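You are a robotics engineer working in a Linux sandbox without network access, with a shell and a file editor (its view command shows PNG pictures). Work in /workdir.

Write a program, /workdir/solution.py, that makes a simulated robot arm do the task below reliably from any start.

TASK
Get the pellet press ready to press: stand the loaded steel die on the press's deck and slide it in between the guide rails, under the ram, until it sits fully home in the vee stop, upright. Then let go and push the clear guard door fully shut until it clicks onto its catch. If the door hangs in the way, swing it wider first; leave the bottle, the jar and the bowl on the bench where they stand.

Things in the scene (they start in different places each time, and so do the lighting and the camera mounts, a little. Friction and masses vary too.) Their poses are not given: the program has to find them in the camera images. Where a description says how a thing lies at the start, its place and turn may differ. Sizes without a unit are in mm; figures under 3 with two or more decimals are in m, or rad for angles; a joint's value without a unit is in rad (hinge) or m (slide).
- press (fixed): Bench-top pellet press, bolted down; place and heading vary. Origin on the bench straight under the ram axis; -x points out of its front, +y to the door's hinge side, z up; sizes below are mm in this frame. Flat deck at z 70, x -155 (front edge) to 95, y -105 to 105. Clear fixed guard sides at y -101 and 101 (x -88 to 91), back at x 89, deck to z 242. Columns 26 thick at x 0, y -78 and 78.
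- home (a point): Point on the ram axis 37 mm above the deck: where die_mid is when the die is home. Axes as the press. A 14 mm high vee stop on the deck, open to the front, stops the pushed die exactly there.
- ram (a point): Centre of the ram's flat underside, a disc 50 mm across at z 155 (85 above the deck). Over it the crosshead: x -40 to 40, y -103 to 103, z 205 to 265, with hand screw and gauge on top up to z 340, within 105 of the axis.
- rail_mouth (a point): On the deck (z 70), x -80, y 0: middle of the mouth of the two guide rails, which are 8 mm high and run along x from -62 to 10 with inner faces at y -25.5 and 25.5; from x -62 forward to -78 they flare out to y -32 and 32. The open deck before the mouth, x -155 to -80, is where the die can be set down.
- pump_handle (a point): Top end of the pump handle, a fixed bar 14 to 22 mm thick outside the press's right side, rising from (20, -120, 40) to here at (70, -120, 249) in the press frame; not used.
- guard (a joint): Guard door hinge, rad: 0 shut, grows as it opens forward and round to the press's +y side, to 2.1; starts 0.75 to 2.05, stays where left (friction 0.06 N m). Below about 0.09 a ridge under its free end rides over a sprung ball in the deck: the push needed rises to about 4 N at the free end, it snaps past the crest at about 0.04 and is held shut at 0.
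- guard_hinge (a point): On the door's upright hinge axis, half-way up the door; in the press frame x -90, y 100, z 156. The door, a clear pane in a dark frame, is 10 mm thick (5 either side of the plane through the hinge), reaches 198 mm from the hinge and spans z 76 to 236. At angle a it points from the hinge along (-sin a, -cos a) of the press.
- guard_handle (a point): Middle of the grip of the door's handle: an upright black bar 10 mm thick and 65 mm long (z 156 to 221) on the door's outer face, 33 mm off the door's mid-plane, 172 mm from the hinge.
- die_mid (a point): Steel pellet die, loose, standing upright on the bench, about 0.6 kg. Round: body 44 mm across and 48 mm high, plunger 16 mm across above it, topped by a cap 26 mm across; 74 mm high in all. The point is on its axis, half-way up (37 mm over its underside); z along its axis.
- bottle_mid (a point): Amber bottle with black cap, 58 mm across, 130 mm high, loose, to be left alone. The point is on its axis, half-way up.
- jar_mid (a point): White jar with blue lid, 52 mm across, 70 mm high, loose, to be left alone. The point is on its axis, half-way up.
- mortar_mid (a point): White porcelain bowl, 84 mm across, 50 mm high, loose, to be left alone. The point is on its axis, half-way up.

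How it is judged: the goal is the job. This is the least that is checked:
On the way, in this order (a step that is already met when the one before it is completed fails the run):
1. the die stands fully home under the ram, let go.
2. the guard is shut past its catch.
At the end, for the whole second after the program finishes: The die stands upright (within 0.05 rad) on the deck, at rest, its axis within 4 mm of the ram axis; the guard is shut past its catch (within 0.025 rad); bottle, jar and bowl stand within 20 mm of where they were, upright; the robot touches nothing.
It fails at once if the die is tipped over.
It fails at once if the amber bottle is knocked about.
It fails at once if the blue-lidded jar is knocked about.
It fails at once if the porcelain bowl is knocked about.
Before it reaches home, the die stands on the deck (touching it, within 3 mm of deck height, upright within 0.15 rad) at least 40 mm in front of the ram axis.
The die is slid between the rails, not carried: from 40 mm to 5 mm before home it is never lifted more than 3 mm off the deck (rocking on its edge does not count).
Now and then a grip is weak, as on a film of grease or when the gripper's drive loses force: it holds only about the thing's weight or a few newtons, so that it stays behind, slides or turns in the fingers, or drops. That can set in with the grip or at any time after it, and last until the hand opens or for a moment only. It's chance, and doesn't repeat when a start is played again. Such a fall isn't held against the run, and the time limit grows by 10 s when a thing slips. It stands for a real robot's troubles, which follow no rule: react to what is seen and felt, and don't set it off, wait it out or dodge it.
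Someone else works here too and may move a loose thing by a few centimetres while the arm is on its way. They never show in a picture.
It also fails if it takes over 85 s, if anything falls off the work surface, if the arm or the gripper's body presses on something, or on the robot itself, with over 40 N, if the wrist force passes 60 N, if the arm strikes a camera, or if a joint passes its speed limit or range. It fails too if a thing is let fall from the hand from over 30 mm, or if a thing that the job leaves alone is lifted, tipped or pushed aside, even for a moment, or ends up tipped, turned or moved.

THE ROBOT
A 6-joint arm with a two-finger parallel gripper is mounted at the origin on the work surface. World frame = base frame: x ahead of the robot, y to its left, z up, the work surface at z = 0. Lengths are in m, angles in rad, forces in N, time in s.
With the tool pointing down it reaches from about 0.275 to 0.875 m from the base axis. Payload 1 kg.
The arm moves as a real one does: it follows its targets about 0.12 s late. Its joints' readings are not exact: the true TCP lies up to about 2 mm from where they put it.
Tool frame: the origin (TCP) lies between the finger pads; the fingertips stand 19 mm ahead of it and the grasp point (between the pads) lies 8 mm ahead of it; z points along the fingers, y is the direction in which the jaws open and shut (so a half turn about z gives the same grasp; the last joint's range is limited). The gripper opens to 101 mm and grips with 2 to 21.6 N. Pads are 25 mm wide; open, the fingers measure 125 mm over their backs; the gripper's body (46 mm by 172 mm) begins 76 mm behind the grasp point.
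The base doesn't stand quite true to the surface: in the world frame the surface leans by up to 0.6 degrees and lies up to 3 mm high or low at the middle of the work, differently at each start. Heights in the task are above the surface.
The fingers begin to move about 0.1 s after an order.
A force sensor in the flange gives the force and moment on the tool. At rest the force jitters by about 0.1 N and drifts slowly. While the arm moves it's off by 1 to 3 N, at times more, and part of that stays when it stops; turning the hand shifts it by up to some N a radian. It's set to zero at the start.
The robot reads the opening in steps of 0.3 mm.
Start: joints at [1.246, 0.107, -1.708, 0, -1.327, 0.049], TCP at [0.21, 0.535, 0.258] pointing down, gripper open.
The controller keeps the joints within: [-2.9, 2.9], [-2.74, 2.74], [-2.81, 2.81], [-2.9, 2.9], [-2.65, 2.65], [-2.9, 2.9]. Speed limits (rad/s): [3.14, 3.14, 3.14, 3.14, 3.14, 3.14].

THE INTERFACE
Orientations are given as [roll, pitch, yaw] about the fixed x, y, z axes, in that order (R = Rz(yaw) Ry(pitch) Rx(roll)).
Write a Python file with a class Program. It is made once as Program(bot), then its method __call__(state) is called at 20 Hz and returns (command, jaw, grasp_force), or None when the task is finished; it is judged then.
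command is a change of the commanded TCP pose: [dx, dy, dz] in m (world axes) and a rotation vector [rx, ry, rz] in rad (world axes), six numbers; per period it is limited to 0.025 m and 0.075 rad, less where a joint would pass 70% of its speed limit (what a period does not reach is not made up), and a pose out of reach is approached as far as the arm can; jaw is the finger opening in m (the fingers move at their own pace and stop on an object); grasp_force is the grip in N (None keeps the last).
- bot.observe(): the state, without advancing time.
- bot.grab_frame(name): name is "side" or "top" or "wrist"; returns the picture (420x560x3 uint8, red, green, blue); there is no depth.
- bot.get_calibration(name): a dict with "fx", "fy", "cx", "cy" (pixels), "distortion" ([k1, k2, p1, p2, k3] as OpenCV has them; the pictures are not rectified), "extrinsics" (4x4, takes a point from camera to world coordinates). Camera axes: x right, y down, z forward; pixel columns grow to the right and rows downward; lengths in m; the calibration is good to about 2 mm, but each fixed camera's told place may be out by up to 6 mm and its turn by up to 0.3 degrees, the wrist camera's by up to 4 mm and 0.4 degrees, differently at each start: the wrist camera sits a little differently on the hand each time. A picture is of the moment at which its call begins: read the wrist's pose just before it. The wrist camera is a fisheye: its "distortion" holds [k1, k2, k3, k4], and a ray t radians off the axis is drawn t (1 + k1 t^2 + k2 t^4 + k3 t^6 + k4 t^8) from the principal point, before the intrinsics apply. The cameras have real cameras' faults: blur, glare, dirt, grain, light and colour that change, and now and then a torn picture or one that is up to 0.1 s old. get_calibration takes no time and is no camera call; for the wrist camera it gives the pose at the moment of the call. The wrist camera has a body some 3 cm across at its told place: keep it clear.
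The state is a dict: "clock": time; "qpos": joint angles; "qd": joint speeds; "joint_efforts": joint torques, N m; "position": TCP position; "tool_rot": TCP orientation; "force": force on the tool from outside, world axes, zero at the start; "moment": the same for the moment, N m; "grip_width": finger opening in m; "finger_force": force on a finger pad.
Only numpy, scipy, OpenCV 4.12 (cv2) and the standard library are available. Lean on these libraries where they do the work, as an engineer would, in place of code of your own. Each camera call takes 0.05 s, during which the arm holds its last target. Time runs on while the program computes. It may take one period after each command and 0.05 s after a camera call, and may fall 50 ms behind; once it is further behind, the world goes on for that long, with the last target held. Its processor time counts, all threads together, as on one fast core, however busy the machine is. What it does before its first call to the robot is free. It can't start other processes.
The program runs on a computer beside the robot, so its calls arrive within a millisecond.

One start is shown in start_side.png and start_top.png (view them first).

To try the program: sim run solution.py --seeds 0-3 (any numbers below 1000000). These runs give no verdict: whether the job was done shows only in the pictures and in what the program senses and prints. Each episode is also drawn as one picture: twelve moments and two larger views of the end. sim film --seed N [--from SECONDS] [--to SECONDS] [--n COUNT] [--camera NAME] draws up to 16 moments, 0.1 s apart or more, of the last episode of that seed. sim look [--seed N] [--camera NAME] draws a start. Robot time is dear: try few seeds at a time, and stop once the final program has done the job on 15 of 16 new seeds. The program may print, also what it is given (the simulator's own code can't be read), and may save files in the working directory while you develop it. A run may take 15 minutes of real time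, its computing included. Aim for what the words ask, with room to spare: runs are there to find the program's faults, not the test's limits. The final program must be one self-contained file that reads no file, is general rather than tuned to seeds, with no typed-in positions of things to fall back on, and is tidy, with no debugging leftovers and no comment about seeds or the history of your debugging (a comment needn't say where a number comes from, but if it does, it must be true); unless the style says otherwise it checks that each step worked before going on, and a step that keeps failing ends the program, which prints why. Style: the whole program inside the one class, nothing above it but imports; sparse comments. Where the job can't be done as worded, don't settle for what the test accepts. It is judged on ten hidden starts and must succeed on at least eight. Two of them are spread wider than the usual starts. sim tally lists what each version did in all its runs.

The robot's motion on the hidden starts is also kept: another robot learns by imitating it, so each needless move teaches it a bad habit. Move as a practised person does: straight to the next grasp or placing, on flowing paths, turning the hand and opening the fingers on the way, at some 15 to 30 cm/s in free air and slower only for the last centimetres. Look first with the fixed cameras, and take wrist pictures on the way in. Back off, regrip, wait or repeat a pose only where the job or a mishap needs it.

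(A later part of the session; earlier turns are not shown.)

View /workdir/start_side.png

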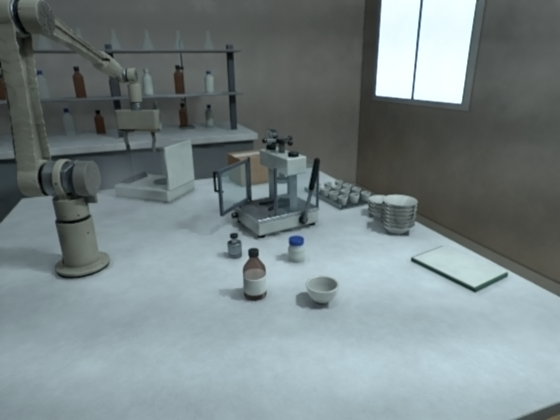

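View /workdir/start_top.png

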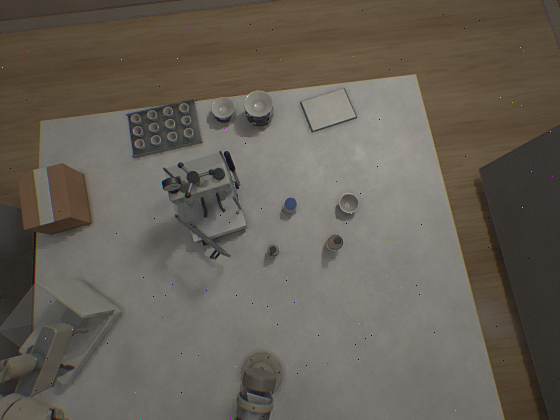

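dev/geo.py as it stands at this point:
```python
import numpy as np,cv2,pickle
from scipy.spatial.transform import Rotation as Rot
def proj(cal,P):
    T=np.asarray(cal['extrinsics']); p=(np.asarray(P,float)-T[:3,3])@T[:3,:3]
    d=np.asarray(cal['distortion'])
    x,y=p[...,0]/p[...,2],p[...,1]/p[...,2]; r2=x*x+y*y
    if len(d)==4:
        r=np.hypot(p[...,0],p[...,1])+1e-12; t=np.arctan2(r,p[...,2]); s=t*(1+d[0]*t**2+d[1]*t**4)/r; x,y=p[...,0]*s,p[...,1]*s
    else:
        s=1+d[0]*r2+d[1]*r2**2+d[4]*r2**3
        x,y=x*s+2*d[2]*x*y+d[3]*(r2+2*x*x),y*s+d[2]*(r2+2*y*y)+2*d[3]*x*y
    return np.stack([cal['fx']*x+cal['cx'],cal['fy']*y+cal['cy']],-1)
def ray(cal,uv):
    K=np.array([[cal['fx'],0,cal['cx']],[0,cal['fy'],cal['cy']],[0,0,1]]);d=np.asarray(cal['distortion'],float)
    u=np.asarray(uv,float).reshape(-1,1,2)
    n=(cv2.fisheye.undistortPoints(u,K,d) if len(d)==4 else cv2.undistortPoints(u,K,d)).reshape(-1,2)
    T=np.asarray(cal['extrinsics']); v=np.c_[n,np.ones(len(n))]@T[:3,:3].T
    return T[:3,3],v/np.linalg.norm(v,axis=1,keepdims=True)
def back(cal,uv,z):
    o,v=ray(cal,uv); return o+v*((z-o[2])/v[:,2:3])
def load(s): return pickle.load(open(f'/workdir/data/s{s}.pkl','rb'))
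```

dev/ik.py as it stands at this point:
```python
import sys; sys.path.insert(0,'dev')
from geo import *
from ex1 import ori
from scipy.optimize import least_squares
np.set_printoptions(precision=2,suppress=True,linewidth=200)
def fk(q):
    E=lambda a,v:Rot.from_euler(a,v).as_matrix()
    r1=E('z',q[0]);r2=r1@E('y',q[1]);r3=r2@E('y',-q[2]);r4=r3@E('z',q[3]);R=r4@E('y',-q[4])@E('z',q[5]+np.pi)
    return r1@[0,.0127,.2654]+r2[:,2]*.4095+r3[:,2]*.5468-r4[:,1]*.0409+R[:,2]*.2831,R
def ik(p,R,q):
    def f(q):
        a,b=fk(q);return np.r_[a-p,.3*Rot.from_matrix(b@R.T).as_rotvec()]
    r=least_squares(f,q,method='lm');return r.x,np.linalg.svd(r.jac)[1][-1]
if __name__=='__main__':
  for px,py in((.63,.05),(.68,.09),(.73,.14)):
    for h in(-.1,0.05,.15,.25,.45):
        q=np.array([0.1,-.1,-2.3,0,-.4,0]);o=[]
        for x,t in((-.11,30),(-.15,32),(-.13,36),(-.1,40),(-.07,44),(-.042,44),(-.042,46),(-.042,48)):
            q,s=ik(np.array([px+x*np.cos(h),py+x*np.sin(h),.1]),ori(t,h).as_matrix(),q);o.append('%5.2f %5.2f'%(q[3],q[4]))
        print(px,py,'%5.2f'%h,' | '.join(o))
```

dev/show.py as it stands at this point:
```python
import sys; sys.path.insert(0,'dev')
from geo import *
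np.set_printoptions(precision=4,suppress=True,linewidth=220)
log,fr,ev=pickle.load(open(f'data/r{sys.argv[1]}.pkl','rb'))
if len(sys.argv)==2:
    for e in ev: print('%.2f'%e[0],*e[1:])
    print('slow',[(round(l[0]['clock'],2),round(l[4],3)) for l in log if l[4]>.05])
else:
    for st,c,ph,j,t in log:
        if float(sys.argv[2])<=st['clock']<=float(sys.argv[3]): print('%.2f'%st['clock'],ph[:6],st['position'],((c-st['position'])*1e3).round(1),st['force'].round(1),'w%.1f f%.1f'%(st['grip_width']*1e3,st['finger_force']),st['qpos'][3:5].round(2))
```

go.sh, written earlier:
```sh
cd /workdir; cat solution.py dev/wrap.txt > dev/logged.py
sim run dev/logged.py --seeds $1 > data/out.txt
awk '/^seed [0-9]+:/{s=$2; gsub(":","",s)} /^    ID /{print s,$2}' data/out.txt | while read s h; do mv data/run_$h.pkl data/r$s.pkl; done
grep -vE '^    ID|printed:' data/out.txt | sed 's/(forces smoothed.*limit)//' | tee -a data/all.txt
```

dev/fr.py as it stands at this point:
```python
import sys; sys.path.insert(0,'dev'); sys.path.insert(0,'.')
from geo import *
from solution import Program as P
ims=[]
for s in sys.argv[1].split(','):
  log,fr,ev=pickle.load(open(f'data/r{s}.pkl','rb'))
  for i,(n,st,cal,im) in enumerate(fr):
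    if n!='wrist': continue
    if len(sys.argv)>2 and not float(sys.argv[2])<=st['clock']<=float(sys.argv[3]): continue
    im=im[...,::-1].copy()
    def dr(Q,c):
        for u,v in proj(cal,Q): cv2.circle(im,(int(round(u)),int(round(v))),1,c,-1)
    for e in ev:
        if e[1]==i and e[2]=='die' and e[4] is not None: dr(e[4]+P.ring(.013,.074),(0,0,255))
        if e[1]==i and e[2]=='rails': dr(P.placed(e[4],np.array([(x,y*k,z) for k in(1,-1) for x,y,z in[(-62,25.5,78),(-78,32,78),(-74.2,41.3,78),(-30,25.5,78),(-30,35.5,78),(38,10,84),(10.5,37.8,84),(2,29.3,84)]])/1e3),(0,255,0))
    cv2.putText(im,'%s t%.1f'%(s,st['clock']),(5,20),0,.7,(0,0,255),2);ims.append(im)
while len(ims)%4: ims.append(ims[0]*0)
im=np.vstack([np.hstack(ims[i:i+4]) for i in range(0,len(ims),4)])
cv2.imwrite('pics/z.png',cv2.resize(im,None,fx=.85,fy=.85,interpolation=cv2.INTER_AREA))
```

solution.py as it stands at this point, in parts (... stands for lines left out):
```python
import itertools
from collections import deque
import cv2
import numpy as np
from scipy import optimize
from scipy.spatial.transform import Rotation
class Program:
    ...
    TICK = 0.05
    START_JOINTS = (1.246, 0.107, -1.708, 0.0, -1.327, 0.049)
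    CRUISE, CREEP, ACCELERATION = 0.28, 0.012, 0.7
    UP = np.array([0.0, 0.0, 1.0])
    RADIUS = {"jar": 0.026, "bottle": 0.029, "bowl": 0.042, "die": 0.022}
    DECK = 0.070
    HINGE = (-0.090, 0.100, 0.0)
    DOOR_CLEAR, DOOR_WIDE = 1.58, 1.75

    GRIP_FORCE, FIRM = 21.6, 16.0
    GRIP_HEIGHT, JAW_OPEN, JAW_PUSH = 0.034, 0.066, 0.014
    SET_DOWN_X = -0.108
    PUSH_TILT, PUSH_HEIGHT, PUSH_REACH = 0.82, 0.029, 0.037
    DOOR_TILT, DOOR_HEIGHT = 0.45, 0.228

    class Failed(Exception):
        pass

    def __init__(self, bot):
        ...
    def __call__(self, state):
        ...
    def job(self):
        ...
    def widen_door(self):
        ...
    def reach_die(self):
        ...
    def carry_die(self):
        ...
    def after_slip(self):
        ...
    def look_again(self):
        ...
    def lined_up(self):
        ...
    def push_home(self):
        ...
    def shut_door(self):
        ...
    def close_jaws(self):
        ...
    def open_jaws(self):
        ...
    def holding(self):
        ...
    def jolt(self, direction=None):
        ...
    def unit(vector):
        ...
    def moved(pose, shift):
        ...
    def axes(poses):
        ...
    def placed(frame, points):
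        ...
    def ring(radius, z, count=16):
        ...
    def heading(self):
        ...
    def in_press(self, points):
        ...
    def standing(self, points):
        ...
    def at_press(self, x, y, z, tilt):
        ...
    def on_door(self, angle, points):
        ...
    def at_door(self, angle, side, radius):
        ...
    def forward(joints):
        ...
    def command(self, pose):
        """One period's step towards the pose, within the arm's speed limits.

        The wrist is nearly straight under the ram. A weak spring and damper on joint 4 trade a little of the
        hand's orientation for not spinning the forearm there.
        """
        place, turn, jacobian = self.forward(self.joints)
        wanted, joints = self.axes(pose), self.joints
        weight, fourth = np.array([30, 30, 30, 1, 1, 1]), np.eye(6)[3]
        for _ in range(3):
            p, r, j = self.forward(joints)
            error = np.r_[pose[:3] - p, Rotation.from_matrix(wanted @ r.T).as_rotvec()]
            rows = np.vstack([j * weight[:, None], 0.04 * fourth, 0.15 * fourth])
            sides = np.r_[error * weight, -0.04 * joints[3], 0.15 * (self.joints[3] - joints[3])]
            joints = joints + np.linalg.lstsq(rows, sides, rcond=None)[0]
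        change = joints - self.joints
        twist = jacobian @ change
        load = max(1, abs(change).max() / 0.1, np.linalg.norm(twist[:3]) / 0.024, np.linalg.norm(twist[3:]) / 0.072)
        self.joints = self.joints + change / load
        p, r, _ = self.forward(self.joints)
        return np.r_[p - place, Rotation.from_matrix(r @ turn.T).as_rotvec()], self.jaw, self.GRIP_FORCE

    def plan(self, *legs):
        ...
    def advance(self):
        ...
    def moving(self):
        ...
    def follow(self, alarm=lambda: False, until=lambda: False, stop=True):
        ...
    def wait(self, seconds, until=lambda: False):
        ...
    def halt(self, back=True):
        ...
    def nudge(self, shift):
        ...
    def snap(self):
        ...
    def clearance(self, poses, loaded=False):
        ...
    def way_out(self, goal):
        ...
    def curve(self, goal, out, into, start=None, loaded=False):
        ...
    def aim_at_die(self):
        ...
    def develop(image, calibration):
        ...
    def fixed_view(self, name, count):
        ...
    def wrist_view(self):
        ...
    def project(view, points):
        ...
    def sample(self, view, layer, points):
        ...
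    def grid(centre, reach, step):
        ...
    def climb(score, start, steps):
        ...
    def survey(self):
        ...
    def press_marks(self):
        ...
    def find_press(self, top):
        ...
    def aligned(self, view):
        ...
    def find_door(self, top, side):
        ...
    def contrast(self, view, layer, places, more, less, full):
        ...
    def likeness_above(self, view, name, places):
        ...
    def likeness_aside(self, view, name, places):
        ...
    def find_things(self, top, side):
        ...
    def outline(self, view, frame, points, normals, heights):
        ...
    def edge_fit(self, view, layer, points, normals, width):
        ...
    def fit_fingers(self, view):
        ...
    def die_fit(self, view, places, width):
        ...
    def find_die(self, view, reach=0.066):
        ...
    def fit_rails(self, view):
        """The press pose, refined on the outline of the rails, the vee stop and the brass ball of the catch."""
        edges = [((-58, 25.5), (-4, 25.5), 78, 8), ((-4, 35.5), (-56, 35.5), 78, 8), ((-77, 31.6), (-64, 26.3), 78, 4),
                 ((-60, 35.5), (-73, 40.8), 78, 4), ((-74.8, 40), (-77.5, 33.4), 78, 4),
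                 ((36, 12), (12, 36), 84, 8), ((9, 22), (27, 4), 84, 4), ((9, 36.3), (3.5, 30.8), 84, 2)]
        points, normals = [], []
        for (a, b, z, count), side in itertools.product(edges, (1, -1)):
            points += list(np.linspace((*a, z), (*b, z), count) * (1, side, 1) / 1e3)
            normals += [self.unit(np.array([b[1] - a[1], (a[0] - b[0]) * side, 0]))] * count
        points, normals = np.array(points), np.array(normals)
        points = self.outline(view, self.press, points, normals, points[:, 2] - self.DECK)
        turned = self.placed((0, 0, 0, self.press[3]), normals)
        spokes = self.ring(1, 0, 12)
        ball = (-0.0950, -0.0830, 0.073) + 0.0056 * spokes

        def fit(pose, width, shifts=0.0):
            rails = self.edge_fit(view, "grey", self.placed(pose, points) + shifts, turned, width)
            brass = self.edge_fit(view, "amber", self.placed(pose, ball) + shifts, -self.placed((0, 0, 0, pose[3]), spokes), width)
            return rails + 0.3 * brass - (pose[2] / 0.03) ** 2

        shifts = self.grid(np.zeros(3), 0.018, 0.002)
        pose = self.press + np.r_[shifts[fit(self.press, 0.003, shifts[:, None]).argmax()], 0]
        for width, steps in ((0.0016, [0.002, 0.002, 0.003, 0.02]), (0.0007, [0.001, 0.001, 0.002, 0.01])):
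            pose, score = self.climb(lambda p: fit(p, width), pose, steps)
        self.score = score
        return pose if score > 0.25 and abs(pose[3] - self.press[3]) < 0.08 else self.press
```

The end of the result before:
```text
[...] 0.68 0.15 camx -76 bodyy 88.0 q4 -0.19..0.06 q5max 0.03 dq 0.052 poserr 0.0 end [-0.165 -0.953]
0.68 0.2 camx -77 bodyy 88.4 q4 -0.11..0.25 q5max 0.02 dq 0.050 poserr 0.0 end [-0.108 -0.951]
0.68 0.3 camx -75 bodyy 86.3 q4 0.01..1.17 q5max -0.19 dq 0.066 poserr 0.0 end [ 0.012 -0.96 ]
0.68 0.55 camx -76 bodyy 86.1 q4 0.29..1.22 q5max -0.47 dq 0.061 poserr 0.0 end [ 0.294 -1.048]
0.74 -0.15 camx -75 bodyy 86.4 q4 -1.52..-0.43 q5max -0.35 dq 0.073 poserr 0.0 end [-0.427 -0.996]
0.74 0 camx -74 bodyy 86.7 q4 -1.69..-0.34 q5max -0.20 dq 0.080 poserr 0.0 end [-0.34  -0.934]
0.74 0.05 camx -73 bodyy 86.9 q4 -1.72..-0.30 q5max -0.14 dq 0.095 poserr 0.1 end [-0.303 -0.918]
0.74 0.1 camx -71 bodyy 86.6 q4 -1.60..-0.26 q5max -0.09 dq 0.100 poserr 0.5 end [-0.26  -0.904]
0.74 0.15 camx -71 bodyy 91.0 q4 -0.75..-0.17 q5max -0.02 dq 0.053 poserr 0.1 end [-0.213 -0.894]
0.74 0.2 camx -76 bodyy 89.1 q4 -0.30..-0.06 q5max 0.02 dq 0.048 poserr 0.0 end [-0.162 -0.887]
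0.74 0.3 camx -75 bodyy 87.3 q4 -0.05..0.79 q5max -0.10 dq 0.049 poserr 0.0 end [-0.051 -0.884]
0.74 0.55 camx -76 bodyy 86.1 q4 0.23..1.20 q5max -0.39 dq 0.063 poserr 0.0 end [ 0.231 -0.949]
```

```bash
cd /workdir; sed -i 's/(-0.0950, -0.0830, 0.073) + 0.0056/(-0.095, -0.0825, 0.073) + 0.0053/' solution.py; cat > dev/push2.py <<'E'
import sys; sys.path.insert(0,'dev'); sys.path.insert(0,'.')
from geo import *
from ik import ik
import itertools, multiprocessing as mp
src=open('solution.py').read()
def run(a):
    T,sp,dm,wz=a
    ns={};exec(src.replace('0.04 * fourth, 0.15 * fourth',f'{sp} * fourth, {dm} * fourth').replace('-0.04 * joints[3], 0.15 * (',f'-{sp} * joints[3], {dm} * (').replace('[30, 30, 30, 1, 1, 1]',f'[30,30,30,{wz},1,{wz}]'),ns)
    res=[]
    for px,py in((.63,.04),(.68,.09),(.73,.14)):
      for h in np.arange(-.04,.3,.025):
        p=ns['Program'](None);p.press=np.array([px,py,0,h]);a=p.at_press(-.112,0,.11,.54)
        p.joints=ik(a[:3],p.axes(a),np.array([0.1,-.1,-2.3,0,-.4,0]))[0];p.trail.extend([a]*5)
        p.plan(([p.at_press(-.155,0,.099,(T+.54)/2)],.13),([p.at_press(-.097,0,.099,T),p.at_press(-.042,0,.099,T)],.09),([p.at_press(-.032,0,.099,T)],.012),([p.at_press(-.125,0,.15,T-.1)],.18),([p.at_press(-.22,.08,.3,.5)],.28))
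        while p.moving():
            w=p.advance();p.command(w);x,R,_=p.forward(p.joints)
            b=p.in_press(x+np.array([(i,j,k) for i in(-.023,.023) for j in(-.086,.086) for k in(-.068,-.1)])@R.T)
            res.append((p.in_press(x+R@[.08,.008,-.127])[0]*1e3-5,abs(b[:,1]).max()*1e3 if p.in_press(x)[0]>-.06 else 0,np.linalg.norm(x-w[:3])*1e3,abs(p.joints[3])))
    return np.max(res,0).round(1)
A=list(itertools.product((.79,.82,.85),(.025,.04,.06),(.15,),(1,2,3.5)))
with mp.Pool(4) as P:
    for a,r in zip(A,P.map(run,A)): print(a,r)
E
OMP_NUM_THREADS=1 OPENBLAS_NUM_THREADS=1 python3 dev/push2.py
```

```text
(0.79, 0.025, 0.15, 1) [-66.9  88.9  14.6   1.8]
(0.79, 0.025, 0.15, 2) [-66.8  87.   17.2   1.8]
(0.79, 0.025, 0.15, 3.5) [-66.8  86.6  18.    1.7]
(0.79, 0.04, 0.15, 1) [-65.8  89.9   2.2   1.6]
(0.79, 0.04, 0.15, 2) [-65.7  87.2   3.1   1.6]
(0.79, 0.04, 0.15, 3.5) [-65.7  86.7   3.8   1.6]
(0.79, 0.06, 0.15, 1) [-63.8  91.4   0.1   1.4]
(0.79, 0.06, 0.15, 2) [-63.9  87.6   0.1   1.4]
(0.79, 0.06, 0.15, 3.5) [-64.   86.9   0.1   1.4]
(0.82, 0.025, 0.15, 1) [-67.6  91.7  46.3   2.2]
(0.82, 0.025, 0.15, 2) [-67.1  88.4  41.4   2.2]
(0.82, 0.025, 0.15, 3.5) [-67.1  87.1  39.3   2.2]
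(0.82, 0.04, 0.15, 1) [-67.5  92.8   9.    1.8]
(0.82, 0.04, 0.15, 2) [-66.6  88.3   9.3   1.8]
(0.82, 0.04, 0.15, 3.5) [-66.5  87.2   9.4   1.8]
(0.82, 0.06, 0.15, 1) [-65.2  94.6   6.8   1.6]
(0.82, 0.06, 0.15, 2) [-65.1  88.8   0.2   1.6]
(0.82, 0.06, 0.15, 3.5) [-65.1  87.4   0.2   1.6]
(0.85, 0.025, 0.15, 1) [-74.4  93.5  60.5   3.3]
(0.85, 0.025, 0.15, 2) [-67.2  89.4  70.5   3.3]
(0.85, 0.025, 0.15, 3.5) [-67.3  88.1 103.5   2.8]
(0.85, 0.04, 0.15, 1) [-73.5  94.2  29.5   2.2]
(0.85, 0.04, 0.15, 2) [-67.   90.   29.6   2.2]
(0.85, 0.04, 0.15, 3.5) [-66.8  88.1  90.5   2.6]
(0.85, 0.06, 0.15, 1) [-67.   95.7  30.2   1.8]
(0.85, 0.06, 0.15, 2) [-65.7  89.9  20.4   1.8]
(0.85, 0.06, 0.15, 3.5) [-65.8  88.   17.6   1.8]
```

```bash
cd /workdir; sed -i 's/0.04 \* fourth, 0.15/0.05 * fourth, 0.15/; s/-0.04 \* joints\[3\]/-0.05 * joints[3]/; s/\[30, 30, 30, 1, 1, 1\]/[30, 30, 30, 2.5, 1, 2.5]/; s/0.82, 0.029, 0.037/0.81, 0.029, 0.037/' solution.py
cat > dev/sum.py <<'E'
import sys; sys.path.insert(0,'dev'); sys.path.insert(0,'.')
from geo import *
from solution import Program
np.set_printoptions(precision=1,suppress=True,linewidth=220)
for s in sys.argv[1:]:
    log,fr,ev=pickle.load(open(f'data/r{s}.pkl','rb'))
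    R=[e for e in ev if e[2]=='rails']
    o=f"{s}: door {[float(e[3]) for e in ev if e[2]=='door']} die {[round(float(e[5]),2) for e in ev if e[2]=='die']} rails {[round(float(e[5]),2) for e in R]} room {[round(float(e[4][0])*1e3) for e in ev if e[2]=='aim']} halts {[tuple((e[3]*1e3).round(1).tolist()) for e in ev if e[2]=='halt']}"
    if R:
        p=Program(None);p.press=R[-1][4];C=[];B=[]
        for st,c,ph,j,t in log:
            if ph in('push_home','shut_door') and p.in_press(st['position'])[2]<.15:
                M=Rot.from_euler('xyz',st['tool_rot']).as_matrix();x=st['position'];C.append(p.in_press(x+M@[.08,.008,-.127])[0])
                if p.in_press(x)[0]>-.06:B.append(abs(p.in_press(x+np.array([(i,j,k) for i in(-.023,.023) for j in(-.086,.086) for k in(-.068,-.1)])@M.T)[:,1]).max())
        if B:o+=' cam %.0f body %.0f yaw %.2f z %.1f'%(max(C)*1e3,max(B)*1e3,p.press[3],p.press[2]*1e3)
    w=[(round(l[0]['clock'],1),round(l[0]['finger_force'],1)) for l in log if l[2]=='carry_die' and l[3]==0 and l[0]['finger_force']<21]
    print(o,'weak',w[:12],[e[2] for e in ev if e[2] in('>after_slip','>look_again')])
E
for s in 5 7 18 23; do bash dev/go.sh $s | grep -v -E 'drawn|^1 run'; done; python3 dev/sum.py 5 7 18 23
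```

```text
seed 5: ran (21.89 s, 0.24 s of it while the program computed)
  peaks : {'wrist_N': 13.64, 'joint_speed': 0.35}
seed 7: ran (19.14 s, 0.19 s of it while the program computed)
  peaks : {'wrist_N': 13.09, 'joint_speed': 0.53}
seed 18: ran (19.65 s, 0.15 s of it while the program computed)
  peaks : {'wrist_N': 13.36, 'joint_speed': 0.57}; upsets: ['die was moved 35 mm at 4.2 s']
seed 23: ran (19.59 s, 0.19 s of it while the program computed)
  peaks : {'wrist_N': 13.41, 'joint_speed': 0.63}; upsets: ['die was moved 27 mm at 3.5 s']
5: door [0.81, 1.73] die [0.71, 0.87, 0.85, 0.83] rails [0.43, 0.5, 0.59] room [27] halts [(-108.7, 0.5, 112.9), (-37.1, -0.6, 98.7), (-111.8, -35.1, 228.4)] cam -67 body 88 yaw 0.15 z 4.5 weak [] []
7: door [1.15, 1.72] die [0.54, 0.66, 0.69, 0.71] rails [0.47, 0.6, 0.75] room [86] halts [(-109.4, 0.4, 107.9), (-38.0, -0.8, 98.2), (-112.5, -35.0, 228.3)] cam -66 body 88 yaw 0.12 z 6.7 weak [] []
18: door [1.98] die [0.67, 0.71, 0.77, 0.81, 0.82, 0.83] rails [0.27, 0.25, 0.34] room [16, 27] halts [(-108.6, 0.5, 109.6), (-37.8, -0.3, 98.0), (-112.8, -35.0, 228.1)] cam -66 body 87 yaw 0.05 z 6.6 weak [] []
23: door [1.61] die [0.31, 0.34, 0.48, 0.53, 0.57, 0.6, 0.59] rails [0.6, 0.66, 0.75] room [25, 14, 26] halts [(-112.6, 0.2, 105.0), (-36.7, -0.2, 97.8), (-112.2, -35.0, 228.3)] cam -65 body 87 yaw 0.06 z 4.8 weak [(5.9, 16.3)] []
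```

```bash
cd /workdir; python3 dev/show.py 18; python3 dev/show.py 23; python3 dev/show.py 23 5.7 6.8;python3 dev/rl.py 18,23,5,7 >/dev/null; cp pics/z.png pics/z2.png; python3 dev/fr.py 18,23 0.5 7; ls pics | tail -8
```

View /workdir/pics/z.png

View /workdir/pics/z2.png

```text
0.00 6 door 1.98
0.00 6 survey [-0.0001 -0.0021  0.0017] [0.672  0.0983 0.     0.0228] 1.98 {'jar': array([ 0.454, -0.166]), 'bottle': array([ 0.454, -0.342]), 'bowl': array([ 0.618, -0.218]), 'die': array([ 0.566, -0.354])}
0.00 6 >reach_die
0.00 6 curve [0.147 0.081 0.076 0.119 0.151 0.134 0.122 0.108 0.059 0.027]
0.00 6 aim [ 0.5635 -0.3524  0.0414  0.38   -0.568 ] [0.0156]
4.30 7 die [ 0.566 -0.354  0.   ] [ 0.5969 -0.3418  0.    ] 0.6738386154174805
4.45 8 die [ 0.566 -0.354  0.   ] [ 0.592  -0.3455  0.    ] 0.7091188430786133
4.45 8 curve [0.022 0.025 0.032 0.036 0.038 0.044 0.049 0.044 0.039 0.04 ]
4.45 8 aim [ 0.5891 -0.3447  0.0414  0.38   -0.2527] [0.0272]
4.60 9 die [ 0.592  -0.3455  0.    ] [ 0.5966 -0.3415  0.    ] 0.7716083526611328
4.90 10 die [ 0.5943 -0.3435  0.    ] [ 0.5968 -0.3419  0.    ] 0.8099685311317444
5.20 11 die [ 0.5966 -0.3419  0.    ] [ 0.5971 -0.342   0.    ] 0.8234648704528809
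5.50 12 die [ 0.5968 -0.3419  0.    ] [ 0.5971 -0.3418  0.    ] 0.8303480744361877
5.90 12 >carry_die
5.90 12 >close_jaws
6.25 12 curve [0.035 0.027 0.028 0.042 0.036 0.044 0.041 0.041 0.037 0.029]
8.60 13 rails [0.672  0.0983 0.     0.0228] [0.6662 0.0981 0.0058 0.0514] 0.2724402452438649
8.85 14 rails [0.6691 0.0982 0.0029 0.0371] [0.6691 0.0982 0.0029 0.0371] 0.24626125638573232
9.75 14 halt [-0.1086  0.0005  0.1096] [ 2.1755  1.0664 -0.6499]
9.80 15 rails [0.6691 0.0982 0.0029 0.0371] [0.6678 0.0983 0.0066 0.0507] 0.33501401415586973
9.95 15 >push_home
13.05 15 halt [-0.0378 -0.0003  0.098 ] [-6.6831  0.3892  5.9169]
13.05 15 >shut_door
13.05 15 curve [0.033 0.033 0.044 0.027 0.032 0.045 0.051 0.047 0.032 0.026]
17.75 15 halt [-0.1128 -0.035   0.2281] [-7.2021  1.3924  6.6324]
slow [(0.0, 0.39), (4.45, 0.066), (8.6, 0.053)]
0.00 6 door 1.61
0.00 6 survey [ 0.0001 -0.001   0.0025] [0.6868 0.0891 0.     0.0656] 1.61 {'jar': array([ 0.438, -0.406]), 'bottle': array([ 0.566, -0.202]), 'bowl': array([ 0.466, -0.258]), 'die': array([ 0.626, -0.286])}
0.00 6 >reach_die
0.00 6 curve [0.253 0.168 0.083 0.038 0.088 0.12  0.067 0.025 0.032 0.043]
0.00 6 aim [ 0.6235 -0.2893  0.0409  0.54    0.9185] [0.0248]
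4.04 7 die [ 0.626 -0.286  0.   ] [ 0.6292 -0.263   0.    ] 0.30737942457199097
4.19 8 die [ 0.626 -0.286  0.   ] [ 0.6273 -0.2645  0.    ] 0.34376418590545654
4.19 8 curve [0.045 0.045 0.044 0.044 0.043 0.041 0.04  0.039 0.037 0.036]
4.19 8 aim [ 0.6259 -0.2683  0.0409  0.54    1.2333] [0.0145]
4.34 9 die [ 0.6273 -0.2645  0.    ] [ 0.6497 -0.2659  0.    ] 0.48435425758361816
4.49 10 die [ 0.6273 -0.2645  0.    ] [ 0.6488 -0.2662  0.    ] 0.5280768871307373
4.49 10 curve [0.04  0.041 0.041 0.041 0.042 0.042 0.042 0.043 0.043 0.044]
4.49 10 aim [ 0.6468 -0.2705  0.0405  0.62    1.1381] [0.0255]
4.64 11 die [ 0.6488 -0.2662  0.    ] [ 0.6491 -0.2661  0.    ] 0.5721967816352844
4.94 12 die [ 0.6489 -0.2662  0.    ] [ 0.6488 -0.2666  0.    ] 0.6000986695289612
5.24 13 die [ 0.6488 -0.2662  0.    ] [ 0.6487 -0.2664  0.    ] 0.5866749882698059
5.64 13 >carry_die
5.64 13 >close_jaws
5.94 13 curve [0.027 0.022 0.06  0.091 0.076 0.047 0.034 0.039 0.039 0.016]
8.74 14 rails [0.6868 0.0891 0.     0.0656] [0.6818 0.092  0.0042 0.069 ] 0.5957247057979792
8.94 15 rails [0.6843 0.0905 0.0021 0.0673] [0.6816 0.0922 0.0048 0.0667] 0.6642194358264814
9.79 15 halt [-0.1126  0.0002  0.105 ] [-4.2491 -5.7498 -1.1952]
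9.84 16 rails [0.6818 0.092  0.0042 0.0667] [0.682  0.0927 0.0048 0.0648] 0.7542419008340796
9.99 16 >push_home
13.04 16 halt [-0.0367 -0.0002  0.0978] [-13.7319  -5.2424   5.831 ]
13.04 16 >shut_door
13.04 16 curve [0.009 0.046 0.047 0.066 0.081 0.091 0.095 0.082 0.055 0.024]
17.69 16 halt [-0.1122 -0.035   0.2283] [-12.2897  -5.2268   7.9898]
slow [(0.0, 0.478), (4.19, 0.058), (4.49, 0.052), (4.64, 0.054), (5.24, 0.054)]
5.74 close_ [ 0.6466 -0.2705  0.0406] [ 0.2 -0.2 -0.1] [-0.3  0.1  2.4] w65.9 f0.0 [ 0.66 -1.22]
5.79 close_ [ 0.6469 -0.2707  0.041 ] [-0.1  0.1 -0.5] [-0.5 -0.1  2.1] w62.9 f0.0 [ 0.66 -1.22]
5.84 close_ [ 0.6471 -0.2708  0.0412] [-0.2  0.1 -0.7] [-0.1 -0.4  2. ] w57.1 f0.0 [ 0.66 -1.22]
5.89 close_ [ 0.6469 -0.2706  0.0408] [-0.  -0.1 -0.3] [-0.5 -0.3  2. ] w50.5 f0.0 [ 0.66 -1.22]
5.94 carry_ [ 0.6479 -0.271   0.0406] [-1.   0.4  0.4] [ 2.3 -1.   0.2] w43.7 f16.3 [ 0.66 -1.22]
5.99 carry_ [ 0.6477 -0.2711  0.0406] [-0.8  0.5  1.7] [ 1.  -0.5  0.7] w43.7 f21.6 [ 0.66 -1.22]
6.04 carry_ [ 0.6475 -0.2711  0.0406] [-0.7  0.4  3.9] [ 0.1 -0.3  1.4] w43.7 f21.6 [ 0.66 -1.22]
6.09 carry_ [ 0.6475 -0.2711  0.0406] [-0.7  0.4  7. ] [ 0.6 -0.7  0.7] w43.7 f21.6 [ 0.66 -1.22]
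6.14 carry_ [ 0.6473 -0.271   0.0406] [-0.5  0.4 11. ] [ 1.4 -0.8 -1.1] w43.7 f21.6 [ 0.66 -1.22]
6.19 carry_ [ 0.6458 -0.2707  0.0407] [ 0.8  0.1 15.5] [ 1.  -1.1 -3.2] w43.7 f21.6 [ 0.65 -1.22]
6.24 carry_ [ 0.6431 -0.27    0.041 ] [ 3.  -0.6 20.4] [-0.3 -0.7 -5.5] w43.7 f21.6 [ 0.65 -1.22]
6.29 carry_ [ 0.6412 -0.2689  0.0424] [ 4.1 -1.6 24.9] [-1.5  0.1 -6.7] w43.7 f21.6 [ 0.65 -1.23]
6.34 carry_ [ 0.641  -0.2681  0.0464] [ 3.  -2.2 28.1] [-0.6 -0.8 -7.6] w43.7 f21.6 [ 0.65 -1.23]
6.39 carry_ [ 0.6422 -0.2679  0.0533] [-0.1 -2.  29.8] [ 0.6 -0.3 -5.9] w43.7 f21.6 [ 0.65 -1.24]
6.44 carry_ [ 0.6435 -0.2685  0.062 ] [-3.6 -0.7 30.9] [-0.3  0.4 -4.7] w43.7 f21.6 [ 0.65 -1.24]
6.49 carry_ [ 0.644  -0.2695  0.0714] [-6.5  1.3 32.2] [ 0.3 -0.6 -5. ] w43.7 f21.6 [ 0.65 -1.25]
6.54 carry_ [ 0.6429 -0.2699  0.081 ] [-8.2  3.2 33.9] [-0.2 -1.4 -5.1] w43.7 f21.6 [ 0.64 -1.26]
6.59 carry_ [ 0.6404 -0.2694  0.0907] [-8.6  4.7 35.6] [ 0.2 -2.  -5. ] w43.7 f21.6 [ 0.64 -1.27]
6.64 carry_ [ 0.6376 -0.2682  0.1008] [-8.8  6.  36.9] [-1.1 -0.5 -4.8] w43.7 f21.6 [ 0.64 -1.28]
6.69 carry_ [ 0.6348 -0.2667  0.1116] [-9.1  7.4 37.2] [ 0.5 -1.5 -5.4] w43.7 f21.6 [ 0.64 -1.28]
6.74 carry_ [ 0.6321 -0.2649  0.1233] [-9.6  9.1 36.6] [ 1.5 -0.8 -5. ] w43.7 f21.6 [ 0.64 -1.29]
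6.79 carry_ [ 0.6293 -0.2628  0.1353] [-10.2  11.   35.3] [ 0.5 -1.3 -4.4] w43.7 f21.6 [ 0.64 -1.29]
look_3.png
look_4.png
m_side0.png
m_side1.png
m_top0.png
m_top1.png
z.png
z2.png
```

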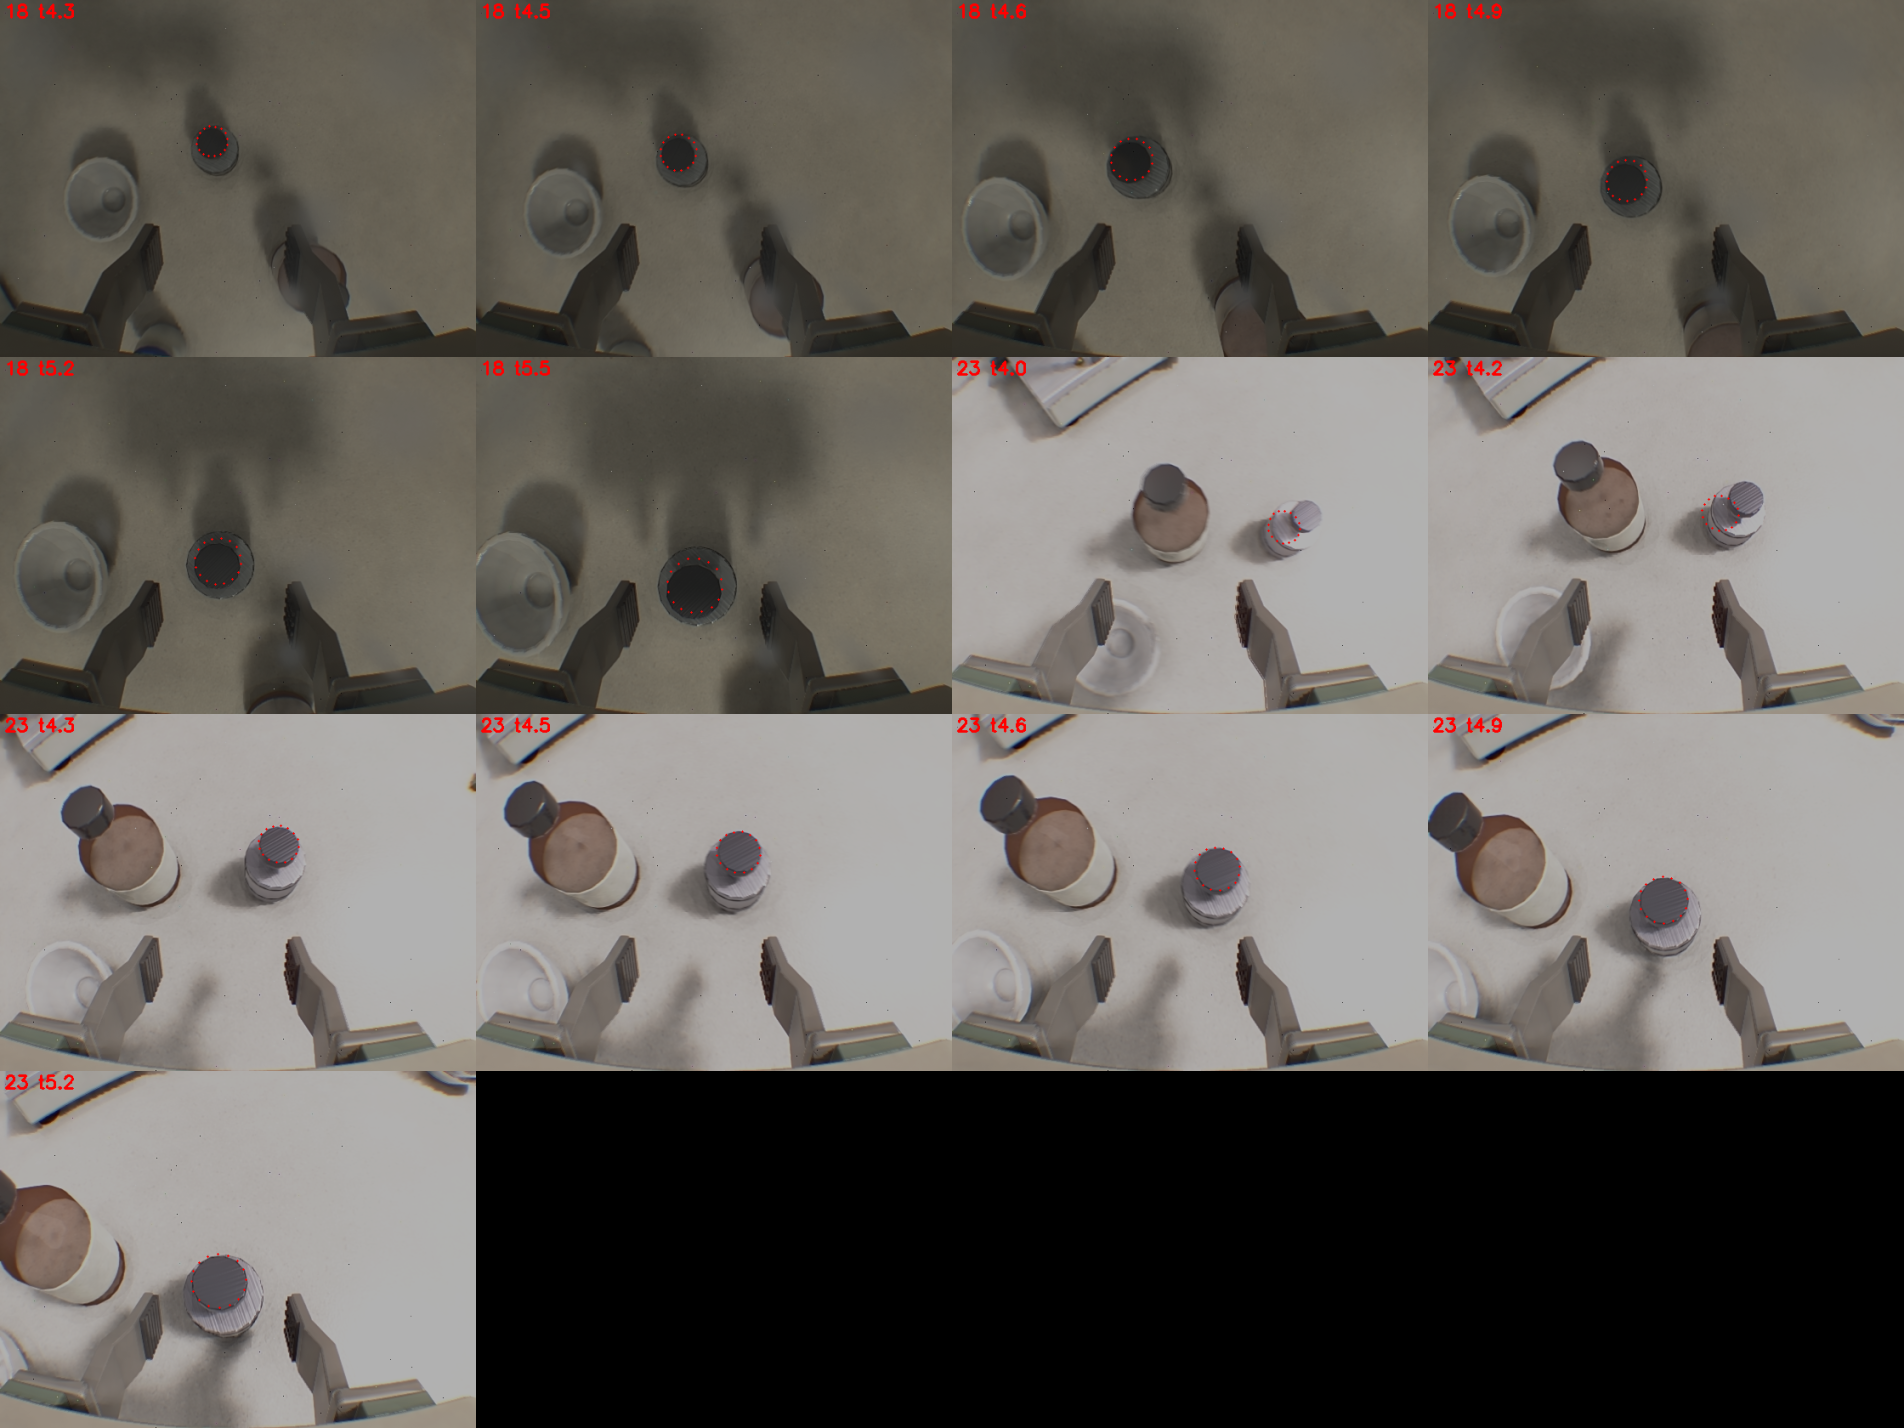

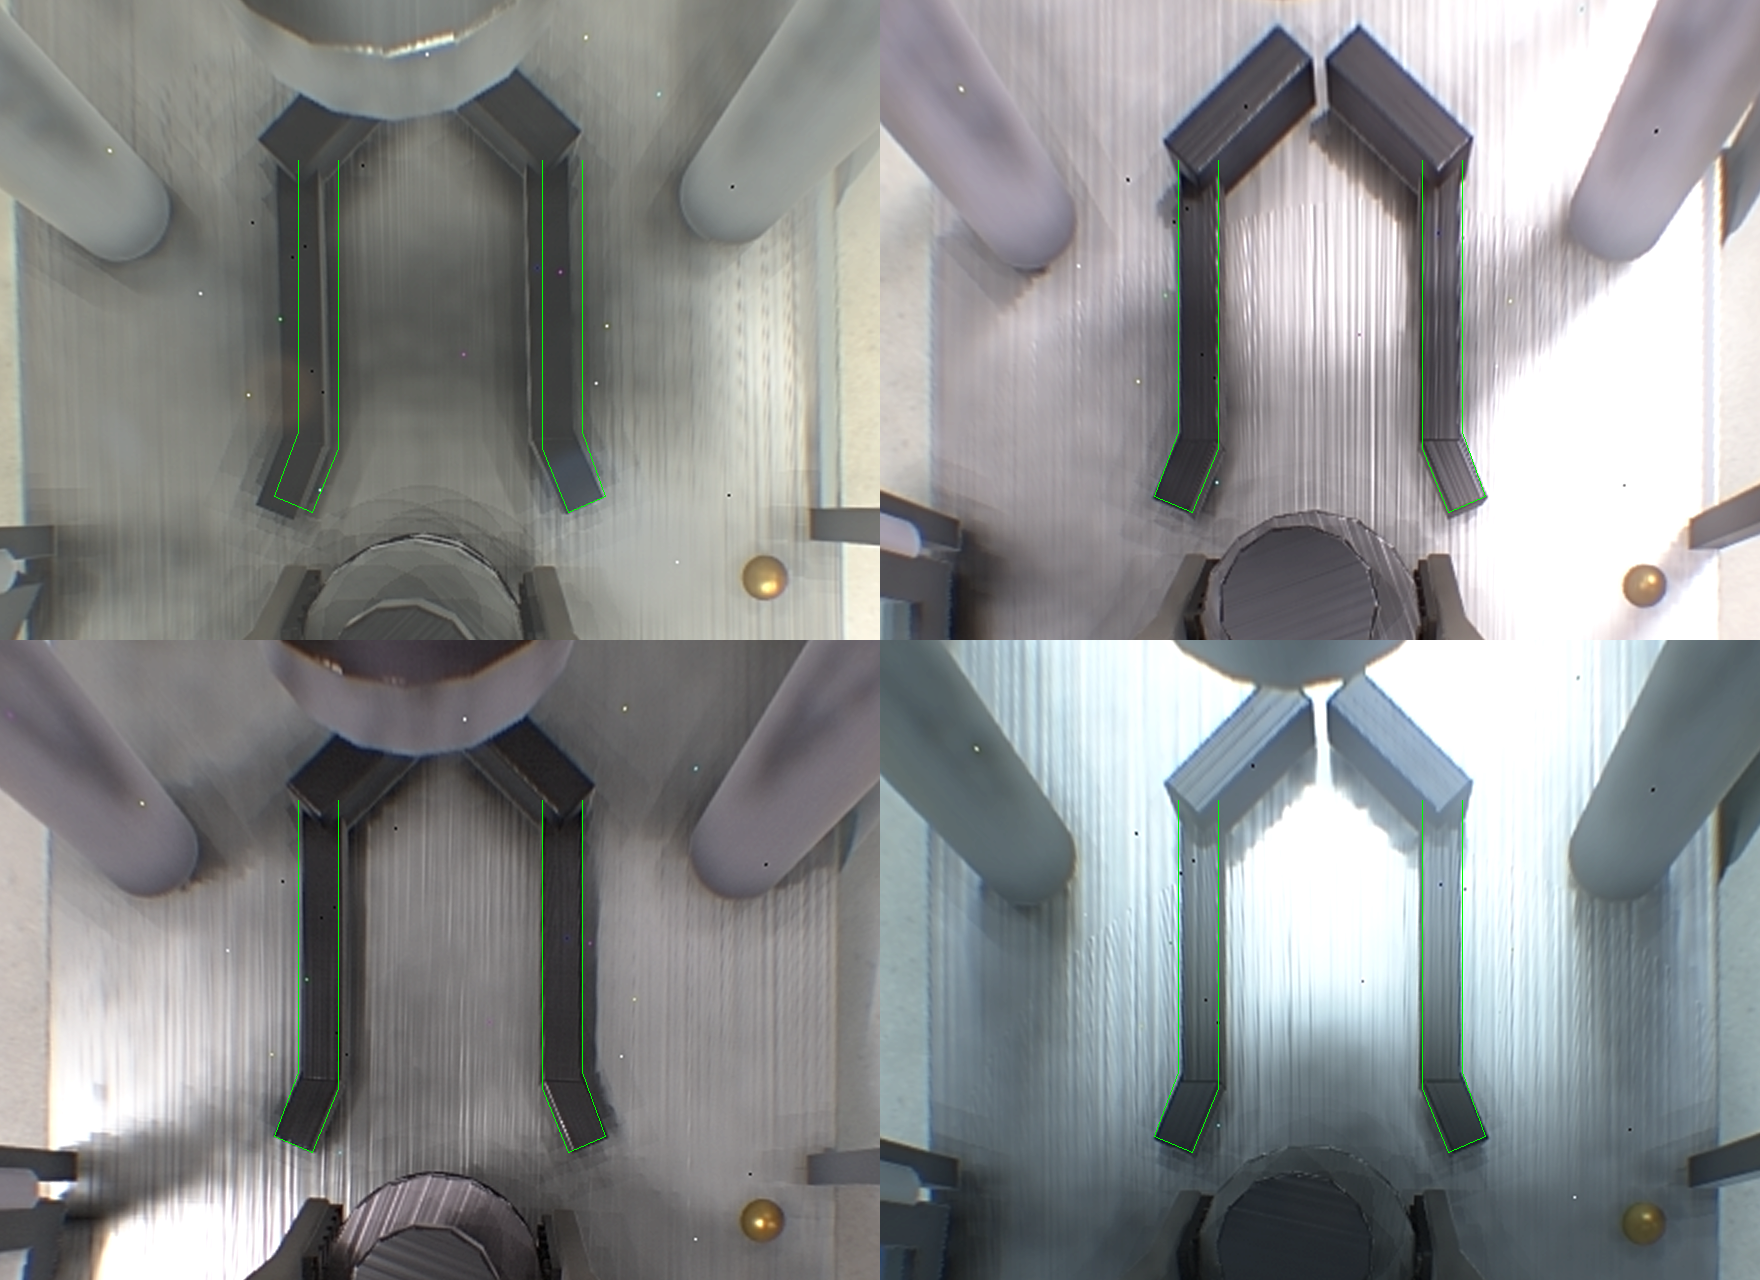

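```bash
cd /workdir; bash dev/go.sh 2-4 | grep -v -E 'drawn|^. run'; bash dev/go.sh 9 | grep -v -E 'drawn|^. run'; python3 dev/sum.py 2 3 4 9
```

```text
seed 2: ran (18.56 s, 0.21 s of it while the program computed)
  peaks : {'wrist_N': 15.02, 'joint_speed': 0.53}; upsets: ['die was moved 19 mm at 4.7 s']
seed 3: ran (20.81 s, 0.21 s of it while the program computed)
  peaks : {'wrist_N': 14.09, 'joint_speed': 0.63}; upsets: ['die was moved 25 mm at 3.2 s']
seed 4: ran (19.59 s, 0.19 s of it while the program computed)
  peaks : {'wrist_N': 14.19, 'joint_speed': 0.64}
seed 9: ran (18.87 s, 0.23 s of it while the program computed)
  peaks : {'wrist_N': 12.81, 'joint_speed': 0.37}; upsets: ['die was moved 22 mm at 3.6 s']
2: door [1.53, 1.73] die [0.55, 0.72, 0.81] rails [0.44, 0.44, 0.48] room [76] halts [(-109.6, 0.6, 108.6), (-37.2, -0.2, 98.0), (-112.1, -35.1, 228.3)] cam -65 body 87 yaw 0.05 z 4.8 weak [] []
3: door [0.86, 1.7] die [0.61, 0.63, 0.71, 0.72, 0.67, 0.73, 0.73] rails [0.68, 0.72, 0.77] room [25, 25] halts [(-109.4, -0.4, 109.9), (-37.4, -0.1, 98.4), (-113.2, -35.4, 228.8)] cam -72 body 87 yaw 0.28 z 1.8 weak [(8.1, 16.8)] []
4: door [1.55, 1.71] die [0.76, 0.77, 0.84, 0.89] rails [0.51, 0.6, 0.75] room [26] halts [(-112.0, 0.2, 104.5), (-36.5, -1.1, 98.4), (-111.3, -35.2, 228.4)] cam -65 body 88 yaw 0.06 z 6.1 weak [] []
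9: door [1.69] die [0.62, 0.54, 0.74, 0.65, 0.67, 0.68] rails [0.41, 0.45, 0.52] room [25, 28] halts [(-112.1, 0.4, 107.4), (-36.5, -0.8, 98.4), (-111.3, -35.3, 228.7)] cam -71 body 87 yaw 0.37 z 1.5 weak [(5.5, 16.8)] []
```

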